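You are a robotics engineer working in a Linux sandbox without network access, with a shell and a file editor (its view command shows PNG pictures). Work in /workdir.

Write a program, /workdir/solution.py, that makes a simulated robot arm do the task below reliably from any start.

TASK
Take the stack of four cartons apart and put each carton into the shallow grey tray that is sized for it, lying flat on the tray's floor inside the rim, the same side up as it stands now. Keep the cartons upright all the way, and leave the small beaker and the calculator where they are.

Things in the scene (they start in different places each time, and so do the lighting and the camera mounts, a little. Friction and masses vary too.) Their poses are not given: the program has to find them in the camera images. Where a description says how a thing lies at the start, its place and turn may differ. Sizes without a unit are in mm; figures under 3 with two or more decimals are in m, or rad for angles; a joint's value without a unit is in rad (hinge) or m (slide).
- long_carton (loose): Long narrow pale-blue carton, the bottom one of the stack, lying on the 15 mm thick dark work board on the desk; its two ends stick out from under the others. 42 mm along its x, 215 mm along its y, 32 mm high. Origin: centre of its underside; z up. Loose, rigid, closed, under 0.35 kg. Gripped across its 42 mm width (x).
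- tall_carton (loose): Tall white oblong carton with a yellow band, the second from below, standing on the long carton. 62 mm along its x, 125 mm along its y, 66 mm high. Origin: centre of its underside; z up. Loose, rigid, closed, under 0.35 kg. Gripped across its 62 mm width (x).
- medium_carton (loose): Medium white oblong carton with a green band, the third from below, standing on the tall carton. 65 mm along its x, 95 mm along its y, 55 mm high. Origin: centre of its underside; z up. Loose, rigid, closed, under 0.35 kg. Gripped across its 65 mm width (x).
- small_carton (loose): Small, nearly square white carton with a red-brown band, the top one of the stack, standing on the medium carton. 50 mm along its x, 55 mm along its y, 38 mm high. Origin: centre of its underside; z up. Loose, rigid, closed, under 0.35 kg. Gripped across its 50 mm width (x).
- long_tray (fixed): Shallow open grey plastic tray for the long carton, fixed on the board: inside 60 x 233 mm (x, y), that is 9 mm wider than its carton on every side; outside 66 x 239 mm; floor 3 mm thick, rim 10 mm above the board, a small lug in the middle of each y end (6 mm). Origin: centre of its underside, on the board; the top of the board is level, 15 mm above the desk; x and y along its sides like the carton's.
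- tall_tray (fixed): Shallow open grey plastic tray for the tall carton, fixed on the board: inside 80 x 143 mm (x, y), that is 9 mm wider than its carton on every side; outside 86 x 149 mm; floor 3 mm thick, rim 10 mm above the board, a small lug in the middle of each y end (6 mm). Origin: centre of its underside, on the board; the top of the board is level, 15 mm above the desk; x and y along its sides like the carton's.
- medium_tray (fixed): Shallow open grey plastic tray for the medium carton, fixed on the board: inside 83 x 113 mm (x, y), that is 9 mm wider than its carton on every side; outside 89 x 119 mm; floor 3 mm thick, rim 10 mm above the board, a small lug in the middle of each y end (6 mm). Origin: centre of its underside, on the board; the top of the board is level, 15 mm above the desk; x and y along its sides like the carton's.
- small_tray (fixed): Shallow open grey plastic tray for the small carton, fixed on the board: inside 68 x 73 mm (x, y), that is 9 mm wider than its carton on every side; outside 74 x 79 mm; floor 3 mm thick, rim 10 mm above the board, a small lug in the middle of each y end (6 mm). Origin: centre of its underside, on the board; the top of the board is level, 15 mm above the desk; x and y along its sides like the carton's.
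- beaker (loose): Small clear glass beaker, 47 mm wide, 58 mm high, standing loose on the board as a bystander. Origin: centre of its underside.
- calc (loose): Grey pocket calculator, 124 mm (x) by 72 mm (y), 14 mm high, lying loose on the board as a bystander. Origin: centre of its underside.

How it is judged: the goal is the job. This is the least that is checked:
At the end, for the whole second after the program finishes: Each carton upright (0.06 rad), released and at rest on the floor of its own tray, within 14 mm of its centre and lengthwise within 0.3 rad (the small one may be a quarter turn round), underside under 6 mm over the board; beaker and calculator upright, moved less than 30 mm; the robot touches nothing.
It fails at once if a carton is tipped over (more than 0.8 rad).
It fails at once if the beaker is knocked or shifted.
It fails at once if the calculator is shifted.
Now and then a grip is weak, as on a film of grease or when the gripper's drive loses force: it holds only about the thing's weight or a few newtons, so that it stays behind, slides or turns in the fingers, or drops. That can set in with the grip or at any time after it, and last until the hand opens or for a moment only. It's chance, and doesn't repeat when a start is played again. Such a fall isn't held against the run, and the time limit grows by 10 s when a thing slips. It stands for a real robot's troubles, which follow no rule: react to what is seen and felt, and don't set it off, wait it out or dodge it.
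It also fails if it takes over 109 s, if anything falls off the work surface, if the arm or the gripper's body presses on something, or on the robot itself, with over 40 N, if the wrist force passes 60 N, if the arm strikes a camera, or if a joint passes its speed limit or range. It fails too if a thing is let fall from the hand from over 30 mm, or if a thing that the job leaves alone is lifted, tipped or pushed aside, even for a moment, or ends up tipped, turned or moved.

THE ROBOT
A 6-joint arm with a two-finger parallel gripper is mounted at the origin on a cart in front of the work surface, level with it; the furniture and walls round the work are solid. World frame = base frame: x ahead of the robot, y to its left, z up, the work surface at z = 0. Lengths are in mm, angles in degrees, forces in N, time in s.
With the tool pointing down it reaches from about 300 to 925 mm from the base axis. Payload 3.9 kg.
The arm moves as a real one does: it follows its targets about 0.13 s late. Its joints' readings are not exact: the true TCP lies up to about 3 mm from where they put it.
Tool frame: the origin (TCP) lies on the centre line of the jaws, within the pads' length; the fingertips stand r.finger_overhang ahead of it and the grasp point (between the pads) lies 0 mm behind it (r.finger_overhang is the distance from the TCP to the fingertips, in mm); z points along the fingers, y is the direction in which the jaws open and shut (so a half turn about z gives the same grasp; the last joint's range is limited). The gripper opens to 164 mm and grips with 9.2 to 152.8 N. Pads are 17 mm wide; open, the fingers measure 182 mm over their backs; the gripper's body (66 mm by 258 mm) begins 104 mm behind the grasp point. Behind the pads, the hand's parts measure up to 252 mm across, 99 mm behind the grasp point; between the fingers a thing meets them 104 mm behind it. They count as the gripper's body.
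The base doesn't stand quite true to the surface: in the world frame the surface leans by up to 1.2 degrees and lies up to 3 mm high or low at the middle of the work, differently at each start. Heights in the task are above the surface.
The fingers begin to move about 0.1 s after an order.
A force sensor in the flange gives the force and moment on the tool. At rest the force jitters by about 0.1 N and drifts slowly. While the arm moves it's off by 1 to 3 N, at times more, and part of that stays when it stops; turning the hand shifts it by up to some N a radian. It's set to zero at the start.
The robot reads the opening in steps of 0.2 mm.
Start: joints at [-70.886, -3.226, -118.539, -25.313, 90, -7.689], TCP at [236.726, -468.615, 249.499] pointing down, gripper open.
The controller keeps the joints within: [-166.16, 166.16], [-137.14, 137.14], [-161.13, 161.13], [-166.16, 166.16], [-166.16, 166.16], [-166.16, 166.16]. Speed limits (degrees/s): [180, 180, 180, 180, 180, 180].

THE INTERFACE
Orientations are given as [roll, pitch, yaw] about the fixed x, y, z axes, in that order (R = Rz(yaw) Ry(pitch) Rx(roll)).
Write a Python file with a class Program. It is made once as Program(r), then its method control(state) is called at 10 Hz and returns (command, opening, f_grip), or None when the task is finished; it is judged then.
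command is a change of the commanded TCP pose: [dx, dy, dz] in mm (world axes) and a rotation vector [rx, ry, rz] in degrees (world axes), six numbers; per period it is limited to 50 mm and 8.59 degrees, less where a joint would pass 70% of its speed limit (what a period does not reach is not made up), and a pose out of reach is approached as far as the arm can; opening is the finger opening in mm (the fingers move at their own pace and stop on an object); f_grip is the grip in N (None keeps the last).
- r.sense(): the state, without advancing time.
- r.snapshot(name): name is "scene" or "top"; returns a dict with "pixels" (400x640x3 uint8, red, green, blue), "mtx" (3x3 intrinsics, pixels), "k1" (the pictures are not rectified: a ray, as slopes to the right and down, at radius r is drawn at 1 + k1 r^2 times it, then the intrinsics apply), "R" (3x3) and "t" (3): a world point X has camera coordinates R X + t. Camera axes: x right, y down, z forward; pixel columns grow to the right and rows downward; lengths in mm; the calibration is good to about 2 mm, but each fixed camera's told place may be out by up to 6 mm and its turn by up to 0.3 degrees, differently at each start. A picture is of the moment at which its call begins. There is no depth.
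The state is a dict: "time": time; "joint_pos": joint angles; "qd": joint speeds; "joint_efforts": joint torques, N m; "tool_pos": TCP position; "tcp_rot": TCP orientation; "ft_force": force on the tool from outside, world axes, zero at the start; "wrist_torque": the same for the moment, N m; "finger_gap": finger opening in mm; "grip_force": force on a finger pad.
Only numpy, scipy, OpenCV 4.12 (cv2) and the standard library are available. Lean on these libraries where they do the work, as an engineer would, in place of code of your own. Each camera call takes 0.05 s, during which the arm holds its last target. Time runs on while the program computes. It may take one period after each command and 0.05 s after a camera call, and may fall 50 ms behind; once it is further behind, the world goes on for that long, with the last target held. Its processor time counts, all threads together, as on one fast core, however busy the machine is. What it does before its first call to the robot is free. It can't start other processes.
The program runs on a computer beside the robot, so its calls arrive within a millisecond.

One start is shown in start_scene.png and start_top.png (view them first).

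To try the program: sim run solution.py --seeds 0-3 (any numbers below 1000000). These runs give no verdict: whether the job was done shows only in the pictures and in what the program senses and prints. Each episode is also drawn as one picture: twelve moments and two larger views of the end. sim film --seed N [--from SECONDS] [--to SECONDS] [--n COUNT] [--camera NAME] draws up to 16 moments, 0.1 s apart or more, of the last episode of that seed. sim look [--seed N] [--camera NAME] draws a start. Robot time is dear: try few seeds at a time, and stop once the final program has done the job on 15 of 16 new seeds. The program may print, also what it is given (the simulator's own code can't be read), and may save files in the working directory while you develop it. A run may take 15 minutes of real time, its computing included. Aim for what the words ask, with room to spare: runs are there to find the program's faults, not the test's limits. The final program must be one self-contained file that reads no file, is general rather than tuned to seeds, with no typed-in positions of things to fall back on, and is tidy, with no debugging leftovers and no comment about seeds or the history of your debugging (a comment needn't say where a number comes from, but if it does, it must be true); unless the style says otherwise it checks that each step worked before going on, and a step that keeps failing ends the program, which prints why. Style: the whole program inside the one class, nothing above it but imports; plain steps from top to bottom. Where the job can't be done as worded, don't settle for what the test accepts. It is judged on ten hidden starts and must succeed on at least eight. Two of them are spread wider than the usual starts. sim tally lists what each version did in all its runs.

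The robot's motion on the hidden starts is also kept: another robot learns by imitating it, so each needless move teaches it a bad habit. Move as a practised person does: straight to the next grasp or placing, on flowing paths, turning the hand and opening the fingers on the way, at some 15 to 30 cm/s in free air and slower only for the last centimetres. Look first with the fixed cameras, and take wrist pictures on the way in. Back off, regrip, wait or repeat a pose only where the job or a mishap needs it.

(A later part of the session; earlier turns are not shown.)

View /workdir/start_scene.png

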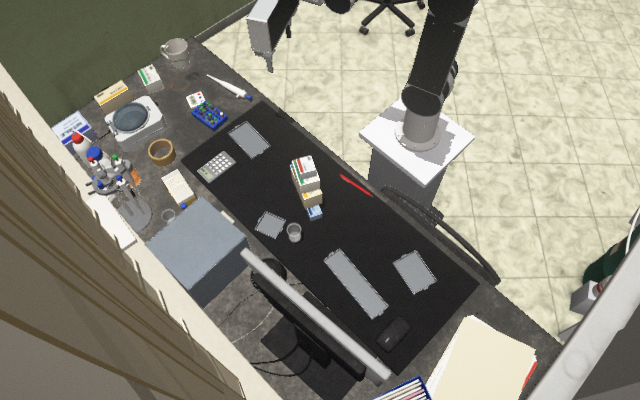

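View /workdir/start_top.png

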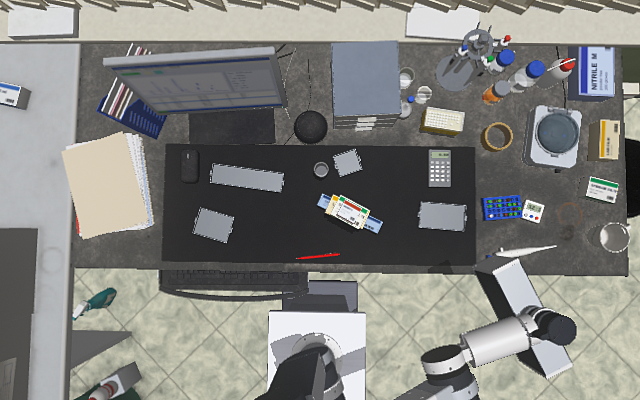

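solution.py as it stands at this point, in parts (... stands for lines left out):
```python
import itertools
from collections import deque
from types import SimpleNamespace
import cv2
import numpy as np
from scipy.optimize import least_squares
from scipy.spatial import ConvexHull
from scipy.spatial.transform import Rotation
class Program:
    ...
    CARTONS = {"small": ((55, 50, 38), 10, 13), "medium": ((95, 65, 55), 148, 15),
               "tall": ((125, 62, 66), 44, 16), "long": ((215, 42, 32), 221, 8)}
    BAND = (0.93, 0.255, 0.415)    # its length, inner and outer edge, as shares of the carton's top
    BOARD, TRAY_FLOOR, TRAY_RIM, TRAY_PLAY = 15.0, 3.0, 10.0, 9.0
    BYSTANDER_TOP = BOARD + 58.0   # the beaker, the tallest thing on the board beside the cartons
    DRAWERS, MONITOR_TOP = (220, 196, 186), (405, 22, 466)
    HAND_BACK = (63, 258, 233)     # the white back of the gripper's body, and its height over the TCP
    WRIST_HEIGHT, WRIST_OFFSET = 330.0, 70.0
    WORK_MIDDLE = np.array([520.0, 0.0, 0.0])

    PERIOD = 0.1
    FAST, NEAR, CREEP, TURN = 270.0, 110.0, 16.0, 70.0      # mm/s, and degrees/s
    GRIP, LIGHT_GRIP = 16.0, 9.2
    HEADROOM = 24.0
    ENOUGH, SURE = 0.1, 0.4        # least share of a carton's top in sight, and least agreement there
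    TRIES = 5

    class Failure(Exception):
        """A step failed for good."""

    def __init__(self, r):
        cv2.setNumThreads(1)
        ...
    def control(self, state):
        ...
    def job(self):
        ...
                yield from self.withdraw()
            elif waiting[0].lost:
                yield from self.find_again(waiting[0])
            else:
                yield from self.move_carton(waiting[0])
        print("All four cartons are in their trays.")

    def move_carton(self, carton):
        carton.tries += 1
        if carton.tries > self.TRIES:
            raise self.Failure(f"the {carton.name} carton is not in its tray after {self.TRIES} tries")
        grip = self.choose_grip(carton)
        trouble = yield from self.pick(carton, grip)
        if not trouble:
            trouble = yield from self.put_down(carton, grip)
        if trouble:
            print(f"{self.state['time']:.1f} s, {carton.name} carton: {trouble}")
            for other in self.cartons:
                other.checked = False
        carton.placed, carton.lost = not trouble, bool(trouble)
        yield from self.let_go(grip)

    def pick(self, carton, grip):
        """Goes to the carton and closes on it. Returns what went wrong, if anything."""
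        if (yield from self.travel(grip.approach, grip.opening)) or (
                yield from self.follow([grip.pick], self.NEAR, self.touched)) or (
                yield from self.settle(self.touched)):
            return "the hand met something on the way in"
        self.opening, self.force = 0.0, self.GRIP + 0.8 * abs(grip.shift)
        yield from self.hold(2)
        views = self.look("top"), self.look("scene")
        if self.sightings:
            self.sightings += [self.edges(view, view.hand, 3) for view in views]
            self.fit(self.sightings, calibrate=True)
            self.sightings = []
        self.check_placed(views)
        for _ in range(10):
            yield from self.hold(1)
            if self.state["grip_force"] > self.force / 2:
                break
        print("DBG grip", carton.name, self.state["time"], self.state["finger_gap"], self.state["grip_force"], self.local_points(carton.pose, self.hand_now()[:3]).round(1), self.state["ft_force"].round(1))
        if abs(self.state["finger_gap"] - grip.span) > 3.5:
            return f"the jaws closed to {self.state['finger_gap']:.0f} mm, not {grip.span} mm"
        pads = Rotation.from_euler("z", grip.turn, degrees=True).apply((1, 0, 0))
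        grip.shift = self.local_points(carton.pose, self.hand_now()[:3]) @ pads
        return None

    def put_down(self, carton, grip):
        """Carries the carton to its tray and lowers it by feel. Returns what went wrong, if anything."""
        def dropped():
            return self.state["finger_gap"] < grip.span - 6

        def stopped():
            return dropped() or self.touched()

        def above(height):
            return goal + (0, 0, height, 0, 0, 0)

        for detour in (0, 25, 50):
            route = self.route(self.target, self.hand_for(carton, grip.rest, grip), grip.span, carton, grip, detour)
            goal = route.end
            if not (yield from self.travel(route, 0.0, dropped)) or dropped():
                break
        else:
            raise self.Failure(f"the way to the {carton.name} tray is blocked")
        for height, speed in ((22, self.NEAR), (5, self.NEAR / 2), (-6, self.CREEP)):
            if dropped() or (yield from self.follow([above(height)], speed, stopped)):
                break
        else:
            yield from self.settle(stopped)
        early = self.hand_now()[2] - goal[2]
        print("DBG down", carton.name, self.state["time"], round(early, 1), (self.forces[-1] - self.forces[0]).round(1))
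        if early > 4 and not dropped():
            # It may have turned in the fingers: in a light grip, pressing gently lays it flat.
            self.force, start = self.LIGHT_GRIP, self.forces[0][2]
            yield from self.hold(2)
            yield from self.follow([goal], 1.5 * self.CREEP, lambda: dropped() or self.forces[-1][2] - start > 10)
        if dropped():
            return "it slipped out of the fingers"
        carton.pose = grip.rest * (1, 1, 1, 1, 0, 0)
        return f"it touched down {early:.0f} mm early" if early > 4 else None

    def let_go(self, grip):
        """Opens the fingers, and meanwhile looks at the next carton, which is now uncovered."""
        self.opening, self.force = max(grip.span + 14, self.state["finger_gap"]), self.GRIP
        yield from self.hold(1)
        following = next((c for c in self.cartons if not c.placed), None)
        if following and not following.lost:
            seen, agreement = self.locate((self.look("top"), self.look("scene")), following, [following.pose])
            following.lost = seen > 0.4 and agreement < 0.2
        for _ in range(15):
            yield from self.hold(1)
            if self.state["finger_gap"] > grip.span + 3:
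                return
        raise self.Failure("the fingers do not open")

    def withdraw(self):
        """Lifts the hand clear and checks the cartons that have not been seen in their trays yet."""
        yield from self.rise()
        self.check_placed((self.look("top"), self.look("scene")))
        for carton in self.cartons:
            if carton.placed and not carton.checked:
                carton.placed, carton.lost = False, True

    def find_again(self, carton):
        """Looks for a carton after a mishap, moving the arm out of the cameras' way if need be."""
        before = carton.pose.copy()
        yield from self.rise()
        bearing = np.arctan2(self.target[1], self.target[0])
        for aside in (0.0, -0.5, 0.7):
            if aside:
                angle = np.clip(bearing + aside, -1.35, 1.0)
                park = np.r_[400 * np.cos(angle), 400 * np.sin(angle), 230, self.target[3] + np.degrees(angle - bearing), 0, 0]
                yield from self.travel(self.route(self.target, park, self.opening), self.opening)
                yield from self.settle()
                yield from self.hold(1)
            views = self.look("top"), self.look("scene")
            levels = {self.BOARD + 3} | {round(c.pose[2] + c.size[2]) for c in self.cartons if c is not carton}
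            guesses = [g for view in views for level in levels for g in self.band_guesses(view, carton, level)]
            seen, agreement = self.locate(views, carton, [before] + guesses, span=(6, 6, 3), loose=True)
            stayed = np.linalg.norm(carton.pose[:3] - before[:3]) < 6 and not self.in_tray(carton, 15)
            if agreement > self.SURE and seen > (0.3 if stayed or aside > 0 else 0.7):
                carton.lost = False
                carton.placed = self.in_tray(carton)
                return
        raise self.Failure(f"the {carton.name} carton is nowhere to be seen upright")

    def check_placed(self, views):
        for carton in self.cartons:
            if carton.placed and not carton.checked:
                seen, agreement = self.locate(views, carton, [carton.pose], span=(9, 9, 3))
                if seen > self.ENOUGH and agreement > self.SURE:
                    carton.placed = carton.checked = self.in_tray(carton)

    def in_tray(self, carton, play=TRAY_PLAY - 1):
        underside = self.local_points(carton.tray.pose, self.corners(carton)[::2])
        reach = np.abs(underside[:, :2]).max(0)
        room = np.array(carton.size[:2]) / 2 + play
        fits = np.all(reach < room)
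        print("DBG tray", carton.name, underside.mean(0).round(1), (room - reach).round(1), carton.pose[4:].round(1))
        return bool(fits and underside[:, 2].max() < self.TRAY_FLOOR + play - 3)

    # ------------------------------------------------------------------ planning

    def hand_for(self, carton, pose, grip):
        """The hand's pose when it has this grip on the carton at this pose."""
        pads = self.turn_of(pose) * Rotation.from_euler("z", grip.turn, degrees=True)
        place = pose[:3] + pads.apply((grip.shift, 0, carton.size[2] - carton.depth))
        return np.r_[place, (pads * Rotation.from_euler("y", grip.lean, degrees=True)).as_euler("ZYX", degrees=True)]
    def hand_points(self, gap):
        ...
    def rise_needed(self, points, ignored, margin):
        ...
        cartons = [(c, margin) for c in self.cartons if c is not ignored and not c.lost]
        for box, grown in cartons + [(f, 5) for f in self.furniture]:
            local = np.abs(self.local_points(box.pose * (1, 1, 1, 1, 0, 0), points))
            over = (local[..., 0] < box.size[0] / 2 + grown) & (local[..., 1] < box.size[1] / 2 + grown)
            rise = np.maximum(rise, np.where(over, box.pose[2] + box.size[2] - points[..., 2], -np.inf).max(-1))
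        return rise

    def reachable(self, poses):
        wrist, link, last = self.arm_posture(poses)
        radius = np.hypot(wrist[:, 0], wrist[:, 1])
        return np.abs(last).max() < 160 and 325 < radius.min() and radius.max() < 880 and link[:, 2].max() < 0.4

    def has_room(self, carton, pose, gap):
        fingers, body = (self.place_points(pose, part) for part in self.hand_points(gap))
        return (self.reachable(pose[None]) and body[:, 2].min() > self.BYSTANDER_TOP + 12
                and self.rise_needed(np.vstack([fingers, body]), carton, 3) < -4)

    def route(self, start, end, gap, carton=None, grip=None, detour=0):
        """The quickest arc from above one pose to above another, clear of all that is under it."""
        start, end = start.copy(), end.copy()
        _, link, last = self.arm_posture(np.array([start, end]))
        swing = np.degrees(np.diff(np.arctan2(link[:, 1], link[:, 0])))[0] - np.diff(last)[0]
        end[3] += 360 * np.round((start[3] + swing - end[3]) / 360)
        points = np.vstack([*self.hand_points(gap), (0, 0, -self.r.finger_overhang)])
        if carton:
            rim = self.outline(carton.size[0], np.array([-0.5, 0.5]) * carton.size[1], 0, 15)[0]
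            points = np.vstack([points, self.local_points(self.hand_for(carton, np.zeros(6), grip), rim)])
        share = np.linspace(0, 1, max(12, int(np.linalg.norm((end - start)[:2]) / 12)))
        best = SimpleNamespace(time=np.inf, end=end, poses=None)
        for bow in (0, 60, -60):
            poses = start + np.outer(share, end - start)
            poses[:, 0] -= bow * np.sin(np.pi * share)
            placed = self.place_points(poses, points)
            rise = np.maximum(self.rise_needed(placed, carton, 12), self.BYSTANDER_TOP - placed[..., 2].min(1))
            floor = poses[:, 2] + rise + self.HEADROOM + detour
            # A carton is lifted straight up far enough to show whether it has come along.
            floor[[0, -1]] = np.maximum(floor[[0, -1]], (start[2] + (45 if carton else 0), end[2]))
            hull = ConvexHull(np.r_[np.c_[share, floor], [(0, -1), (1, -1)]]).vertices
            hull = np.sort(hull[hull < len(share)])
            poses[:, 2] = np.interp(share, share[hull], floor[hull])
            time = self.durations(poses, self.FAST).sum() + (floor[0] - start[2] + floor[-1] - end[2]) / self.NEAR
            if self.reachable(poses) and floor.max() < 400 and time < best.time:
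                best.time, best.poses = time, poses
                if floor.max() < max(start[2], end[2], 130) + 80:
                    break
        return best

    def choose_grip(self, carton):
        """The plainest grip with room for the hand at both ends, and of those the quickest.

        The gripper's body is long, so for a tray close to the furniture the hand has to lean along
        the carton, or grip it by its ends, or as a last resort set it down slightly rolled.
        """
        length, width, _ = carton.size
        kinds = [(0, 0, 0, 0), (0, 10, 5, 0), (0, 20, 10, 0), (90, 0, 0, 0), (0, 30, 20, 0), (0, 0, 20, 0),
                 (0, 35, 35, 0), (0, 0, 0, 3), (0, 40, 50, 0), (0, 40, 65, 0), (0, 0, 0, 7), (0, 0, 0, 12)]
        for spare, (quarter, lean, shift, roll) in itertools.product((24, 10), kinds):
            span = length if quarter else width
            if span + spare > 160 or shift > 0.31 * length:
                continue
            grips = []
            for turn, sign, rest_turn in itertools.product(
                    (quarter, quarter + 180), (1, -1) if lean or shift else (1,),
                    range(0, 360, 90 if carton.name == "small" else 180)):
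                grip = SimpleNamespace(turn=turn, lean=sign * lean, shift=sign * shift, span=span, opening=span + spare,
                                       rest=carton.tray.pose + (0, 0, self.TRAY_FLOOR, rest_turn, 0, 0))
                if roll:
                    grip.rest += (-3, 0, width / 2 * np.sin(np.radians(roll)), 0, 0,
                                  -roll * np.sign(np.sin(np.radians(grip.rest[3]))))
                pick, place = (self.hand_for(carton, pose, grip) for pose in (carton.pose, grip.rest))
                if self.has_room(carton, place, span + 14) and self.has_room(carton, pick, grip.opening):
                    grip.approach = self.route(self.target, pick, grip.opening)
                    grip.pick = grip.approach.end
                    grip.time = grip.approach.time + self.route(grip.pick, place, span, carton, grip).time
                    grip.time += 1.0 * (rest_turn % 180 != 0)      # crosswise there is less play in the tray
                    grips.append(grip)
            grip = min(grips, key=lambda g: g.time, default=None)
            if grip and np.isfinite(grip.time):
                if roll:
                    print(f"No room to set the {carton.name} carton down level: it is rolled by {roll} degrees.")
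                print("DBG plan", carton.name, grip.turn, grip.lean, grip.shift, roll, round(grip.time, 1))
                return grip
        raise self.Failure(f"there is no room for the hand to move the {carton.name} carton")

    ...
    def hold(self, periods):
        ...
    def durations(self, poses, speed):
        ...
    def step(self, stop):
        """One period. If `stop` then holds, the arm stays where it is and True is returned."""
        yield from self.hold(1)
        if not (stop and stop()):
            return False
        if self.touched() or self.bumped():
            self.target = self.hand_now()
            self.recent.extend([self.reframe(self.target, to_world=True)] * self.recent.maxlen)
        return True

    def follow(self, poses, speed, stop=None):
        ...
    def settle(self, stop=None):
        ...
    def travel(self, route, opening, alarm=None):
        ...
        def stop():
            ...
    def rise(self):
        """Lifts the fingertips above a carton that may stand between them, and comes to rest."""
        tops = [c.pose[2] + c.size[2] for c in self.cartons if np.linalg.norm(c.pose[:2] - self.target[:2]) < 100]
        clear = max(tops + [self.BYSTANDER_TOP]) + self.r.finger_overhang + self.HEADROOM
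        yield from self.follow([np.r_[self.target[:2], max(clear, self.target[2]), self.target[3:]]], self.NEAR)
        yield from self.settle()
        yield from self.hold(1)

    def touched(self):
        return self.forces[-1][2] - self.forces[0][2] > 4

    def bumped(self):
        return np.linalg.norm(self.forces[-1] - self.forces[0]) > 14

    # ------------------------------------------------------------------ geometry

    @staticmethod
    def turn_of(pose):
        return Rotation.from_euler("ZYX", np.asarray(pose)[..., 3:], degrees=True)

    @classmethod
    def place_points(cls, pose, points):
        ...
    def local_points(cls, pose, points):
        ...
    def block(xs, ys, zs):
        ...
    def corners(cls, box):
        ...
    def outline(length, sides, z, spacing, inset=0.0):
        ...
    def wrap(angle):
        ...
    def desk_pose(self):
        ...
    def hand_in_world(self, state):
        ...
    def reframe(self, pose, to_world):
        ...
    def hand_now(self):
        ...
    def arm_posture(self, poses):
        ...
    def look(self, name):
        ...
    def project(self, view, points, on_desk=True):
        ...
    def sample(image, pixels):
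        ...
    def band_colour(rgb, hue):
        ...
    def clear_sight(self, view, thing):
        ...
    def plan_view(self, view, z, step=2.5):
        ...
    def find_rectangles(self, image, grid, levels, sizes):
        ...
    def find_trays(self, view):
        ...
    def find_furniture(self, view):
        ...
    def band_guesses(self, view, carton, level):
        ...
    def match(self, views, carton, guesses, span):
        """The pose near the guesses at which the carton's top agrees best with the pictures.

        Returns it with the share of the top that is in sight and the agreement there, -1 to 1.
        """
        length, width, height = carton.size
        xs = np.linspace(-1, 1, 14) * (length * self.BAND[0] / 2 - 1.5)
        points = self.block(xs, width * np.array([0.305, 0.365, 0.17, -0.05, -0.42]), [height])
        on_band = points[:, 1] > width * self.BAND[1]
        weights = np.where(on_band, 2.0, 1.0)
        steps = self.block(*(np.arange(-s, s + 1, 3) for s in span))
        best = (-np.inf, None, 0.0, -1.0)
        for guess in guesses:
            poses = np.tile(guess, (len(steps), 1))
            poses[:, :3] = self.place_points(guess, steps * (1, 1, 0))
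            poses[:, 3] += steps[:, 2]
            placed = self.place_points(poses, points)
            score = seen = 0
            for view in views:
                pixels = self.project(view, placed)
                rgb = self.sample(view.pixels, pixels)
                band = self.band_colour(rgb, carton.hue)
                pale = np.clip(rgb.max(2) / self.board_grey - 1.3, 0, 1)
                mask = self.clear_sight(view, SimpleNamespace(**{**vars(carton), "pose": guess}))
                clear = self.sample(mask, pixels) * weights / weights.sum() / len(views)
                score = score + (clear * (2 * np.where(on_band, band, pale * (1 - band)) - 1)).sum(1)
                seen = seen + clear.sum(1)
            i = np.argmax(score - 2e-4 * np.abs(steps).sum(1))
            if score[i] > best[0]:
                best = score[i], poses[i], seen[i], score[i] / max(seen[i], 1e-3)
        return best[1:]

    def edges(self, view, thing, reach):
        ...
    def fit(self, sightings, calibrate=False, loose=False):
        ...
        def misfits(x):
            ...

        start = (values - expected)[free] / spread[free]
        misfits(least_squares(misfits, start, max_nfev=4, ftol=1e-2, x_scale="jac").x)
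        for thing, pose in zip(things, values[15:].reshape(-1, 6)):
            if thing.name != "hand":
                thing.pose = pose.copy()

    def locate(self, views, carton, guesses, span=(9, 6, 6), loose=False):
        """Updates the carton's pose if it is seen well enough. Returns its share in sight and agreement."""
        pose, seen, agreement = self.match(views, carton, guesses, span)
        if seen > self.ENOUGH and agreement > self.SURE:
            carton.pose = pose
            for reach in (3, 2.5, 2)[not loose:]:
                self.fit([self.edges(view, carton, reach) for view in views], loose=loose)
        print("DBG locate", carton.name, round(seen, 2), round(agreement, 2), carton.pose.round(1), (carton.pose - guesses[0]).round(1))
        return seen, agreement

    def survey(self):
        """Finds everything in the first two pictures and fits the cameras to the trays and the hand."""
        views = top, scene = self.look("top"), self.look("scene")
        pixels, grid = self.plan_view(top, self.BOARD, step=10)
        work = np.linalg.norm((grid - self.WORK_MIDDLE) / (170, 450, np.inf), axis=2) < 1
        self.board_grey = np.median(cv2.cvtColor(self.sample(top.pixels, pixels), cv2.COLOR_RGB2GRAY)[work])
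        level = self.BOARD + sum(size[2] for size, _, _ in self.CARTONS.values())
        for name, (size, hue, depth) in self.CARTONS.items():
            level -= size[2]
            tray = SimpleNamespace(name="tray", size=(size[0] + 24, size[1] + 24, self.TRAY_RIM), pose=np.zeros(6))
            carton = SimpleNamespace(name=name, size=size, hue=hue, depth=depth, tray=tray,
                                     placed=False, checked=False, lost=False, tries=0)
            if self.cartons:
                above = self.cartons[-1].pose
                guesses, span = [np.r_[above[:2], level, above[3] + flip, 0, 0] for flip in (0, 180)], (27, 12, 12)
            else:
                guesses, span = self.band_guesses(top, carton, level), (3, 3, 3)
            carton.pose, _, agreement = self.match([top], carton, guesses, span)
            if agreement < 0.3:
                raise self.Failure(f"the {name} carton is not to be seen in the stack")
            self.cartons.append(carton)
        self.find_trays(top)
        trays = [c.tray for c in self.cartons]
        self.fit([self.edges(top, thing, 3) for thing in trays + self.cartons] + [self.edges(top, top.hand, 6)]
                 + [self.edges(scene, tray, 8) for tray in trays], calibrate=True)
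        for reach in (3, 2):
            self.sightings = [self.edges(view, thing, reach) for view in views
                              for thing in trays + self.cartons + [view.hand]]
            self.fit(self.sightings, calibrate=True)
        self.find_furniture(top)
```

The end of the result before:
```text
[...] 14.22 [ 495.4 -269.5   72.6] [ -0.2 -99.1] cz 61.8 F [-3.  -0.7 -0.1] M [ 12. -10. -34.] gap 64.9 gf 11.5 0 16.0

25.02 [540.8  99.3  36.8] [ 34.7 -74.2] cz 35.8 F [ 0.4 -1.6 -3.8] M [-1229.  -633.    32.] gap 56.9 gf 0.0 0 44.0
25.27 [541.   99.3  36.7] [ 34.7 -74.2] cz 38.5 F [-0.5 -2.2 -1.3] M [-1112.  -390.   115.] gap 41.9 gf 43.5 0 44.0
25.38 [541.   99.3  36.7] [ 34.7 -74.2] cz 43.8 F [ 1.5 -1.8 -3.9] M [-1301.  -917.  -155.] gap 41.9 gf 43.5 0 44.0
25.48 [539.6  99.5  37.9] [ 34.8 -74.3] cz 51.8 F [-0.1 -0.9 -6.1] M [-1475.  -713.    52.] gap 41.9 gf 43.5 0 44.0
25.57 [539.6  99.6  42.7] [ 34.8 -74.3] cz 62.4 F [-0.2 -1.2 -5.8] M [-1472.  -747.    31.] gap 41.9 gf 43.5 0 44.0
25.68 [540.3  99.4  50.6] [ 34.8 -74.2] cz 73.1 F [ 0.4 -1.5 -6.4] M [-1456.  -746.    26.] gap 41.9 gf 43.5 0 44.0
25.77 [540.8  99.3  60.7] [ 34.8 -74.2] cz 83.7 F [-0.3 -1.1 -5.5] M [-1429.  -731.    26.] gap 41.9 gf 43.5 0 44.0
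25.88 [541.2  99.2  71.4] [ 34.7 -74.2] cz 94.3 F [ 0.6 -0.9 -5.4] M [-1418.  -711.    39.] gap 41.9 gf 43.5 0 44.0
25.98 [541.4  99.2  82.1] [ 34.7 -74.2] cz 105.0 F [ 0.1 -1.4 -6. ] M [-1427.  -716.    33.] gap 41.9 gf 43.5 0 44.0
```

```bash
cd /workdir; python3 - <<'E'
s=open('solution.py').read()
def rep(a,b):
    global s
    assert s.count(a)==1,(s.count(a),a)
    s=s.replace(a,b)
def between(a,b,new):
    global s
    i=s.index(a);j=s.index(b,i);s=s[:i]+new+s[j:]
rep("270.0, 110.0, 16.0","270.0, 130.0, 16.0")
between("    def move_carton","    def withdraw",'''    def move_carton(self, carton):
        grip = self.choose_grip(carton)
        trouble = (yield from self.reach(carton, grip)) or (yield from self.grasp(carton, grip))
        trouble = trouble or (yield from self.put_down(carton, grip))
        if trouble:
            self.report(carton, trouble)
            carton.lost, carton.near = True, self.hand_now()[:2]
        yield from self.open_fingers(grip.span + 14, look_ahead=not trouble)

    def report(self, carton, trouble):
        print(f"{self.state['time']:.1f} s, {carton.name} carton: {trouble}.")
        carton.mishaps += 1
        if carton.mishaps >= self.TRIES:
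            raise self.Failure(f"{self.TRIES} tries with the {carton.name} carton have gone wrong")

    def reach(self, carton, grip):
        """Brings the open fingers down round the carton. Returns what went wrong, if anything."""
        if (yield from self.travel(grip.approach, grip.opening)):
            return "the hand met something on the way"
        if (yield from self.follow([grip.pick], self.NEAR, self.touched)) or (yield from self.settle(self.touched)):
            return "the fingers came down on something"
        return None

    def grasp(self, carton, grip):
        """Closes the fingers, using the moment for a look round. Returns what went wrong, if anything."""
        while True:
            self.opening, self.force = 0.0, self.GRIP + 0.8 * abs(grip.shift)
            yield from self.hold(2)
            views = self.look("top"), self.look("scene")
            self.refine_calibration(views)
            self.check_placed(views)
            for _ in range(6):
                yield from self.hold(1)
                if self.state["grip_force"] > 0.3 and abs(self.state["finger_gap"] - grip.span) < 1:
                    break
            print("DBG grip", carton.name, round(self.state["time"],1), round(self.state["grip_force"],1), self.local_points(carton.pose, self.hand_now()[:3]).round(1))
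            if abs(self.state["finger_gap"] - grip.span) > 3.5:
                return f"the jaws closed to {self.state['finger_gap']:.0f} mm, not {grip.span} mm"
            if self.state["grip_force"] < self.force / 2:
                yield from self.hold(1)
            if self.state["grip_force"] > self.force / 2:
                break
            self.report(carton, "the grip has no force")
            yield from self.open_fingers(grip.span + 10)
        pads = Rotation.from_euler("z", grip.turn, degrees=True).apply((1, 0, 0))
        grip.shift = self.local_points(carton.pose, self.hand_now()[:3]) @ pads
        return None

    def put_down(self, carton, grip):
        """Carries the carton to its tray and lowers it by feel. Returns what went wrong, if anything."""
        def dropped():
            return self.state["finger_gap"] < grip.span - 6

        def landed():
            return dropped() or self.touched()

        for detour in (0, 25, 50):
            route = self.route(self.target, self.hand_for(carton, grip.rest, grip), grip.span, carton, grip, detour)
            if not (yield from self.travel(route, 0.0, dropped)) or dropped():
                break
        else:
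            raise self.Failure(f"the way to the {carton.name} tray is blocked")
        for height, speed in ((20, self.NEAR), (5, self.NEAR / 2.5), (-5, self.CREEP)):
            if dropped() or (yield from self.follow([route.end + (0, 0, height, 0, 0, 0)], speed, landed)):
                break
        else:
            yield from self.settle(landed)
        carton.doubtful = self.hand_now()[2] > route.end[2] + 4.5
        print("DBG down", carton.name, round(self.state["time"],1), round(self.hand_now()[2] - route.end[2], 1), round(self.state["grip_force"],1))
        if carton.doubtful and not dropped():
            # It may have turned in the fingers: in a light grip, pressing gently lays it flat.
            self.force, free = self.LIGHT_GRIP, np.median(self.forces, axis=0)[2]
            yield from self.hold(2)
            yield from self.follow([route.end - (0, 0, 3, 0, 0, 0)], 1.5 * self.CREEP,
                                   lambda: dropped() or self.forces[-1][2] > free + 10)
        if dropped():
            return "it slipped out of the fingers"
        carton.pose, carton.placed = grip.rest * (1, 1, 1, 1, 0, 0), True
        return None

    def open_fingers(self, opening, look_ahead=False):
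        """Lets go, and if asked looks meanwhile at the next carton, which is now uncovered."""
        self.opening, self.force = max(opening, self.state["finger_gap"]), self.GRIP
        yield from self.hold(1)
        following = next((c for c in self.cartons if not c.placed), None)
        if look_ahead and following and not following.lost:
            found, seen = self.locate((self.look("top"), self.look("scene")), following, [following.pose])
            following.lost, following.near = not found and seen > 0.6, following.pose[:2]
        for _ in range(15):
            yield from self.hold(1)
            if self.state["finger_gap"] > opening - 8:
                self.forces.extend([self.state["ft_force"]] * self.forces.maxlen)
                return
        raise self.Failure("the fingers do not open")

''')
between("    def withdraw","    # ------------------------------------------------------------------ planning",'''    def withdraw(self):
        """Lifts the hand clear and checks the cartons that have not been seen in their trays yet."""
        yield from self.rise()
        self.check_placed((self.look("top"), self.look("scene")))
        for carton in self.cartons:
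            if carton.placed and not carton.checked:
                carton.placed, carton.lost, carton.near = False, True, carton.pose[:2]

    def find_again(self, carton):
        """Looks for a carton after a mishap, moving the arm out of the cameras' way if need be."""
        before = carton.pose.copy()
        levels = {self.BOARD + 3} | {round(c.pose[2] + c.size[2]) for c in self.cartons if c is not carton}
        yield from self.rise()
        for aside in (0.0, -0.45, 0.7):
            if aside:
                yield from self.step_aside(np.arctan2(carton.near[1], carton.near[0]) + aside)
            views = self.look("top"), self.look("scene")
            guesses = [guess for view in views for level in levels for guess in self.band_guesses(view, carton, level)
                       if np.linalg.norm(guess[:2] - carton.near) < 170]
            found, seen = self.locate(views, carton, [before] + guesses, span=(6, 6, 3), loose=True)
            stayed = np.linalg.norm(carton.pose[:3] - before[:3]) < 6 and not self.in_tray(carton, play=15)
            if found and seen > (0.3 if stayed or aside > 0 else self.STEREO):
                carton.lost = False
                carton.placed = carton.checked = self.in_tray(carton)
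                for other in self.cartons:
                    if other is not carton and np.linalg.norm(other.pose[:2] - carton.pose[:2]) < 130:
                        other.checked = False
                return
        raise self.Failure(f"the {carton.name} carton is nowhere to be seen upright")

    def check_placed(self, views):
        for carton in self.cartons:
            if carton.placed and not carton.checked:
                found, seen = self.locate(views, carton, [carton.pose], span=(9, 9, 3), loose=carton.doubtful)
                if found and (seen > self.STEREO or not carton.doubtful):
                    carton.placed = carton.checked = self.in_tray(carton)
                    if not carton.placed:
                        self.report(carton, "it is not lying flat inside the rim")

    def in_tray(self, carton, play=TRAY_PLAY - 1):
        underside = self.local_points(carton.tray.pose, self.corners(carton)[::2])
        inside = np.abs(underside[:, :2]) < np.array(carton.size[:2]) / 2 + play
        if play < 15: print("DBG tray", carton.name, underside.mean(0).round(1), underside[:, 2].max().round(1))
        return bool(inside.all() and underside[:, 2].max() < play)

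''')
rep('''placed=False, checked=False, lost=False, tries=0)''','''mishaps=0,
                                     placed=False, checked=False, doubtful=False, lost=False, near=None)''')
rep("depth=depth, tray=tray,\n                                     mishaps=0,","depth=depth, tray=tray, mishaps=0,")
between("    def reachable","    def has_room",'''    def reachable(self, poses, spare=0):
        wrist, link, last = self.arm_posture(poses)
        radius = np.hypot(wrist[:, 0], wrist[:, 1])
        return (np.abs(last).max() < 163 - spare and 315 + spare < radius.min() and radius.max() < 890 - spare
                and np.degrees(np.arcsin(link[:, 2].max())) < 27 - spare)

''')
rep("self.reachable(pose[None]) and","self.reachable(pose[None], spare=4) and")
rep("(45 if carton else 0)","(carton.depth + 36 if carton else 0)")
between("        kinds = [","        for spare,",'''        # Each kind is: quarter turn, lean, shift along the carton, roll.
        kinds = [(0, 0, 0, 0), (0, 10, 0, 0), (0, 20, 0, 0), (90, 0, 0, 0), (0, 30, 0, 0), (0, 40, 0, 0), (0, 0, 0, 3),
                 (0, 0, 20, 0), *((0, 40, shift, 0) for shift in (8, 18, 30, 45, 60)), (0, 0, 0, 7), (0, 0, 0, 12)]
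''')
rep("            self.target = self.hand_now()\n","            self.target = self.hand_now() + (0, 0, 0.6, 0, 0, 0)\n")
between("    def touched","    # ------------------------------------------------------------------ geometry",'''    def step_aside(self, bearing):
        """Parks the hand, high up, at this bearing from the base."""
        bearing = np.clip(bearing, -1.35, 1.0)
        last = self.arm_posture(self.target[None])[2][0]
        yaw = np.degrees(bearing) - np.clip(last, -130, 130)
        park = np.r_[420 * np.cos(bearing), 420 * np.sin(bearing), max(self.target[2], 150), yaw, 0, 0]
        yield from self.travel(self.route(self.target, park, self.opening), self.opening)
        yield from self.settle()

    def touched(self):
        return self.forces[-1][2] - np.median(self.forces, axis=0)[2] > 4

    def bumped(self):
        return np.linalg.norm(self.forces[-1] - np.median(self.forces, axis=0)) > 12

''')
between("    def locate","    def survey",'''    def locate(self, views, carton, guesses, span=(9, 6, 6), loose=False):
        """Updates the carton's pose if it is found near a guess. Returns that, and its share in sight.

        A loose carton may also be higher than guessed, and tilted.
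        """
        before = carton.pose
        carton.pose, seen, agreement = self.match(views, carton, guesses, span)
        if seen > 0.1 and agreement > 0.2:
            for reach in (3, 2.5, 2) if loose else (2.5, 2):
                self.fit([self.edges(view, carton, reach) for view in views], loose=loose)
            agreement = self.match(views, carton, [carton.pose], (0, 0, 0))[2]
        found = seen > 0.1 and agreement > 0.45
        print("DBG locate", carton.name, round(seen, 2), round(agreement, 2), (carton.pose - before).round(1).tolist())
        if not found:
            carton.pose = before
        return found, seen

    def refine_calibration(self, views):
        """Adds a sight of the hand in the middle of the work to the first fit, once."""
        if self.sightings:
            hand = self.reframe(self.target, to_world=True)
            self.fit(self.sightings + [self.edges(view, view.hand, 3) for view in views], calibrate=True)
            self.target, self.sightings = self.reframe(hand, to_world=False), []

''')
rep("[0.305, 0.365, 0.17,","[0.315, 0.355, 0.16,")
rep("    ENOUGH, SURE = 0.1, 0.4        # least share of a carton's top in sight, and least agreement there\n","    STEREO = 0.7                   # with this share of a top in sight, both cameras see it\n")
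open('solution.py','w').write(s)
E
cat solution.py tail.py > dev.py; sim run dev.py --seeds 100-105 | sed 's/DBG //'
```

```text
seed 100: ran (27.92 s, 0.72 s of it while the program computed)
  peaks (forces smoothed over 0.04 s; joint_speed as a share of its limit): {'wrist_N': 30.84, 'joint_speed': 0.6}
  printed:
    plan small 180 0 0 0 4.6
    grip small 4.0 16.0 [ 2.9  0.3 27.5]
    down small 6.9 3.5 16.0
    locate medium 1.0 0.93 [-0.1, -0.2, 0.0, -0.0, 0.0, 0.0]
    plan medium 180 0 0 0 4.1
    locate small 1.0 0.96 [2.4, 0.7, 0.0, 0.4, 0.0, 0.0]
    tray small [-0.5  0.9  3. ] 3.0
    grip medium 10.0 16.0 [-0.3  0.1 40.6]
    down medium 12.9 1.5 16.0
    locate tall 0.98 1.0 [-0.0, -0.2, 0.0, 0.2, 0.0, 0.0]
    plan tall 180 0 0 0 3.9
    locate medium 1.0 0.93 [2.3, 0.0, 0.0, 0.1, 0.0, 0.0]
    tray medium [ 0.2 -2.3  3. ] 3.0
    grip tall 15.8 16.0 [-0.4  0.1 50.7]
    down tall 18.8 -0.3 16.0
    locate long 1.0 0.62 [0.1, -0.0, 0.0, 0.0, 0.0, 0.0]
    plan long 180 -20 0 0 4.5
    locate tall 1.0 1.0 [0.0, 1.1, 0.0, 0.1, 0.0, 0.0]
    tray tall [1.1 0.1 3. ] 3.0
    grip long 21.9 16.0 [-0.3  0.4 24.6]
    down long 25.4 0.1 16.0
    locate long 0.53 0.55 [0.5, 0.4, 0.0, 0.3, 0.0, 0.0]
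    tray long [ 0.4 -0.5  3. ] 3.0
    All four cartons are in their trays.
    log 38496 desk [-2.57  0.59 -0.31] stalls [(0.0, 0.84), (3.7, 0.28)]
seed 101: ran (28.82 s, 0.82 s of it while the program computed)
  peaks (forces smoothed over 0.04 s; joint_speed as a share of its limit): {'wrist_N': 14.79, 'joint_speed': 0.37}
  printed:
    plan small 180 0 0 0 5.2
    grip small 3.6 15.9 [ 0.9 -0.8 26.5]
    down small 6.5 3.1 15.9
    locate medium 0.12 0.74 [-0.8, -0.1, 0.0, 0.9, 0.0, 0.0]
    plan medium 180 0 0 0 4.9
    locate small 0.5 0.87 [1.6, 0.0, 0.0, -0.7, 0.0, 0.0]
    tray small [ 1.2 -1.9  3. ] 3.0
    grip medium 9.6 15.9 [-0.3 -0.3 40.7]
    down medium 13.6 -2.6 15.9
    locate tall 1.0 1.0 [-0.3, -0.3, 0.0, -0.2, 0.0, 0.0]
    plan tall 180 0 0 0 4.5
    locate medium 1.0 0.92 [1.0, -2.1, 0.0, -0.2, 0.0, 0.0]
    tray medium [-2.1 -1.1  3. ] 3.0
    grip tall 17.3 15.9 [-0.3 -0.3 50.6]
    down tall 19.9 0.8 16.0
    locate long 1.0 0.71 [-0.2, -0.1, 0.0, -0.0, 0.0, 0.0]
    plan long 180 0 0 0 4.3
    locate tall 0.66 0.99 [0.4, -0.5, 0.0, -0.0, 0.0, 0.0]
    tray tall [-0.4 -0.4  3. ] 3.0
    grip long 22.8 16.0 [-0.2 -0.2 24.5]
    down long 26.2 0.7 16.0
    locate long 0.42 0.79 [-0.3, -0.8, 0.0, 0.3, 0.0, 0.0]
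    tray long [-0.8  0.3  3. ] 3.0
    All four cartons are in their trays.
    log 26805 desk [-2.8  -0.34 -0.13] stalls [(0.0, 0.87), (3.4, 0.26)]
seed 102: ran (28.44 s, 0.84 s of it while the program computed)
  peaks (forces smoothed over 0.04 s; joint_speed as a share of its limit): {'wrist_N': 27.2, 'joint_speed': 0.5}
  printed:
    plan small 0 0 0 0 4.8
    grip small 4.0 16.0 [ 1.3  0.3 28.2]
    down small 7.4 0.4 16.0
    locate medium 1.0 0.92 [-0.2, 0.2, 0.0, -0.1, 0.0, 0.0]
    plan medium 0 0 0 0 4.5
    locate small 1.0 0.93 [1.3, 0.1, 0.0, 0.2, 0.0, 0.0]
    tray small [ 0.4 -2.2  3. ] 3.0
    grip medium 10.8 16.0 [ 0.3 -0.6 41.1]
    down medium 13.9 0.5 15.9
    locate tall 1.0 0.99 [0.3, 0.2, 0.0, -0.1, 0.0, 0.0]
    plan tall 0 0 0 0 3.7
    locate medium 0.56 0.9 [0.5, 2.1, 0.0, 0.2, 0.0, 0.0]
    tray medium [2.2 0.1 3. ] 3.0
    grip tall 16.9 15.9 [ 0.3 -0.9 51.2]
    down tall 19.5 1.9 15.8
    locate long 0.9 0.72 [-0.0, 0.1, 0.0, 0.0, 0.0, 0.0]
    plan long 0 0 0 0 4.1
    locate tall 0.43 1.0 [0.8, 2.1, 0.0, 0.2, 0.0, 0.0]
    tray tall [ 2.2 -0.1  3. ] 3.0
    grip long 22.5 16.0 [ 0.4 -0.6 25.1]
    down long 25.9 0.8 16.0
    locate long 0.43 0.46 [0.4, 1.2, 0.0, 0.4, 0.0, 0.0]
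    tray long [ 1.1 -0.5  3. ] 3.0
    All four cartons are in their trays.
    log 32860 desk [-1.09  0.47  0.88] stalls [(0.0, 0.83), (3.7, 0.28), (19.6, 0.25)]
seed 103: ran (27.41 s, 0.71 s of it while the program computed)
  peaks (forces smoothed over 0.04 s; joint_speed as a share of its limit): {'wrist_N': 25.03, 'joint_speed': 0.34}
  printed:
    plan small 180 0 0 0 5.4
    grip small 4.0 16.0 [-1.2 -0.1 27.9]
    down small 6.7 3.8 16.0
    locate medium 0.73 0.93 [0.1, -0.5, 0.0, -0.0, 0.0, 0.0]
    plan medium 180 0 0 0 3.8
    locate small 0.95 0.93 [-0.6, 0.6, 0.0, -0.2, 0.0, 0.0]
    tray small [2.4 0.8 3. ] 3.0
    grip medium 9.7 16.0 [ 0.3  0.6 41. ]
    down medium 12.7 -0.8 16.0
    locate tall 1.0 0.98 [0.1, -0.5, 0.0, 0.1, 0.0, 0.0]
    plan tall 180 0 0 0 3.9
    locate medium 1.0 0.9 [2.7, 0.1, 0.0, 0.2, 0.0, 0.0]
    tray medium [ 0.9 -2.5  3. ] 3.0
    grip tall 15.5 16.0 [ 0.2  0.6 50.8]
    down tall 18.6 -0.2 15.9
    locate long 1.0 0.85 [0.1, -0.2, 0.0, 0.1, 0.0, 0.0]
    plan long 180 0 0 0 4.3
    locate tall 1.0 1.0 [1.9, -1.2, 0.0, -0.0, 0.0, 0.0]
    tray tall [-1. -2.  3.] 3.0
    grip long 21.7 16.0 [ 0.6  0.6 24.8]
    down long 24.9 2.0 16.0
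    locate long 0.52 0.73 [1.8, -0.5, 0.0, -0.3, 0.0, 0.0]
    tray long [-0.7 -1.8  3. ] 3.0
    All four cartons are in their trays.
    log 6887 desk [-3.85 -0.34  0.37] stalls [(0.0, 0.8), (3.7, 0.26), (18.7, 0.25)]
seed 104: ran (27.82 s, 0.62 s of it while the program computed)
  peaks (forces smoothed over 0.04 s; joint_speed as a share of its limit): {'wrist_N': 23.11, 'joint_speed': 0.47}
  printed:
    plan small 0 0 0 0 5.9
    grip small 4.2 16.0 [-1.  -1.  27.6]
    down small 7.3 1.6 15.9
    locate medium 0.99 0.92 [0.2, -0.3, 0.0, -0.1, 0.0, 0.0]
    plan medium 0 0 0 0 4.0
    locate small 1.0 0.95 [-0.8, -0.1, 0.0, 0.3, 0.0, 0.0]
    tray small [1.8 1.9 3. ] 3.0
    grip medium 10.5 15.9 [ 0.6  0.3 41. ]
    down medium 13.2 1.9 15.9
    locate tall 1.0 1.0 [0.1, -0.5, 0.0, 0.2, 0.0, 0.0]
    plan tall 0 0 0 0 3.9
    locate medium 1.0 0.92 [1.3, -1.2, 0.0, 0.2, 0.0, 0.0]
    tray medium [-1.2 -1.4  3. ] 3.0
    grip tall 15.9 15.9 [ 0.5  0.4 51.1]
    down tall 19.2 -1.7 15.7
    locate long 1.0 0.75 [-0.2, 0.0, 0.0, 0.0, 0.0, 0.0]
    plan long 0 0 0 0 4.2
    locate tall 1.0 0.99 [-0.2, 0.5, 0.0, 0.0, 0.0, 0.0]
    tray tall [0.5 0.3 3. ] 3.0
    grip long 22.5 16.0 [ 0.5  0.2 24.8]
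    down long 25.3 3.4 16.0
    locate long 0.46 0.77 [0.2, -0.8, 0.0, 0.5, 0.0, 0.0]
    tray long [-0.8 -0.1  3. ] 3.0
    All four cartons are in their trays.
    log 12834 desk [-1.36  0.94  0.09] stalls [(0.0, 0.76), (4.0, 0.26)]
seed 105: ran (28.32 s, 0.62 s of it while the program computed)
  peaks (forces smoothed over 0.04 s; joint_speed as a share of its limit): {'wrist_N': 28.99, 'joint_speed': 0.5}
  printed:
    plan small 0 0 0 0 5.6
    grip small 4.2 16.0 [ 2.3  0.5 27.9]
    down small 7.9 2.4 10.7
    locate medium 1.0 0.94 [-0.2, -0.3, 0.0, 0.1, 0.0, 0.0]
    plan medium 0 0 0 0 4.5
    locate small 1.0 0.87 [1.0, -3.2, 0.0, -0.0, 0.0, 0.0]
    tray small [-2. -2.  3.] 3.0
    grip medium 11.7 16.0 [ 0.1 -0.7 41. ]
    down medium 14.4 -0.4 16.0
    locate tall 1.0 0.99 [-0.3, -0.5, 0.0, -0.3, 0.0, 0.0]
    plan tall 0 0 0 0 3.5
    locate medium 0.87 0.87 [1.9, -0.6, 0.0, 0.4, 0.0, 0.0]
    tray medium [-0.4 -2.   3. ] 3.0
    grip tall 17.0 16.0 [ 0.1 -0.7 51. ]
    down tall 19.6 3.1 16.0
    locate long 1.0 0.76 [-0.1, 0.1, 0.0, 0.1, 0.0, 0.0]
    plan long 0 0 0 0 4.0
    locate tall 0.81 1.0 [1.0, -1.1, 0.0, -0.5, 0.0, 0.0]
    tray tall [-1.  -1.1  3. ] 3.0
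    grip long 22.5 16.0 [ 0.2 -0.7 25. ]
    down long 25.8 0.4 16.1
    locate long 0.47 0.78 [1.9, -0.1, 0.0, 0.5, 0.0, 0.0]
    tray long [-0.4 -1.8  3. ] 3.0
    All four cartons are in their trays.
    log 35672 desk [-1.78 -0.02  0.38] stalls [(0.0, 0.74), (3.9, 0.28)]
seed 100 drawn, picture: /workdir/pics/film_38_100.png
seed 101 drawn, picture: /workdir/pics/film_38_101.png
seed 102 drawn, picture: /workdir/pics/film_38_102.png
seed 103 drawn, picture: /workdir/pics/film_38_103.png
seed 104 drawn, picture: /workdir/pics/film_38_104.png
seed 105 drawn, picture: /workdir/pics/film_38_105.png
6 run
```

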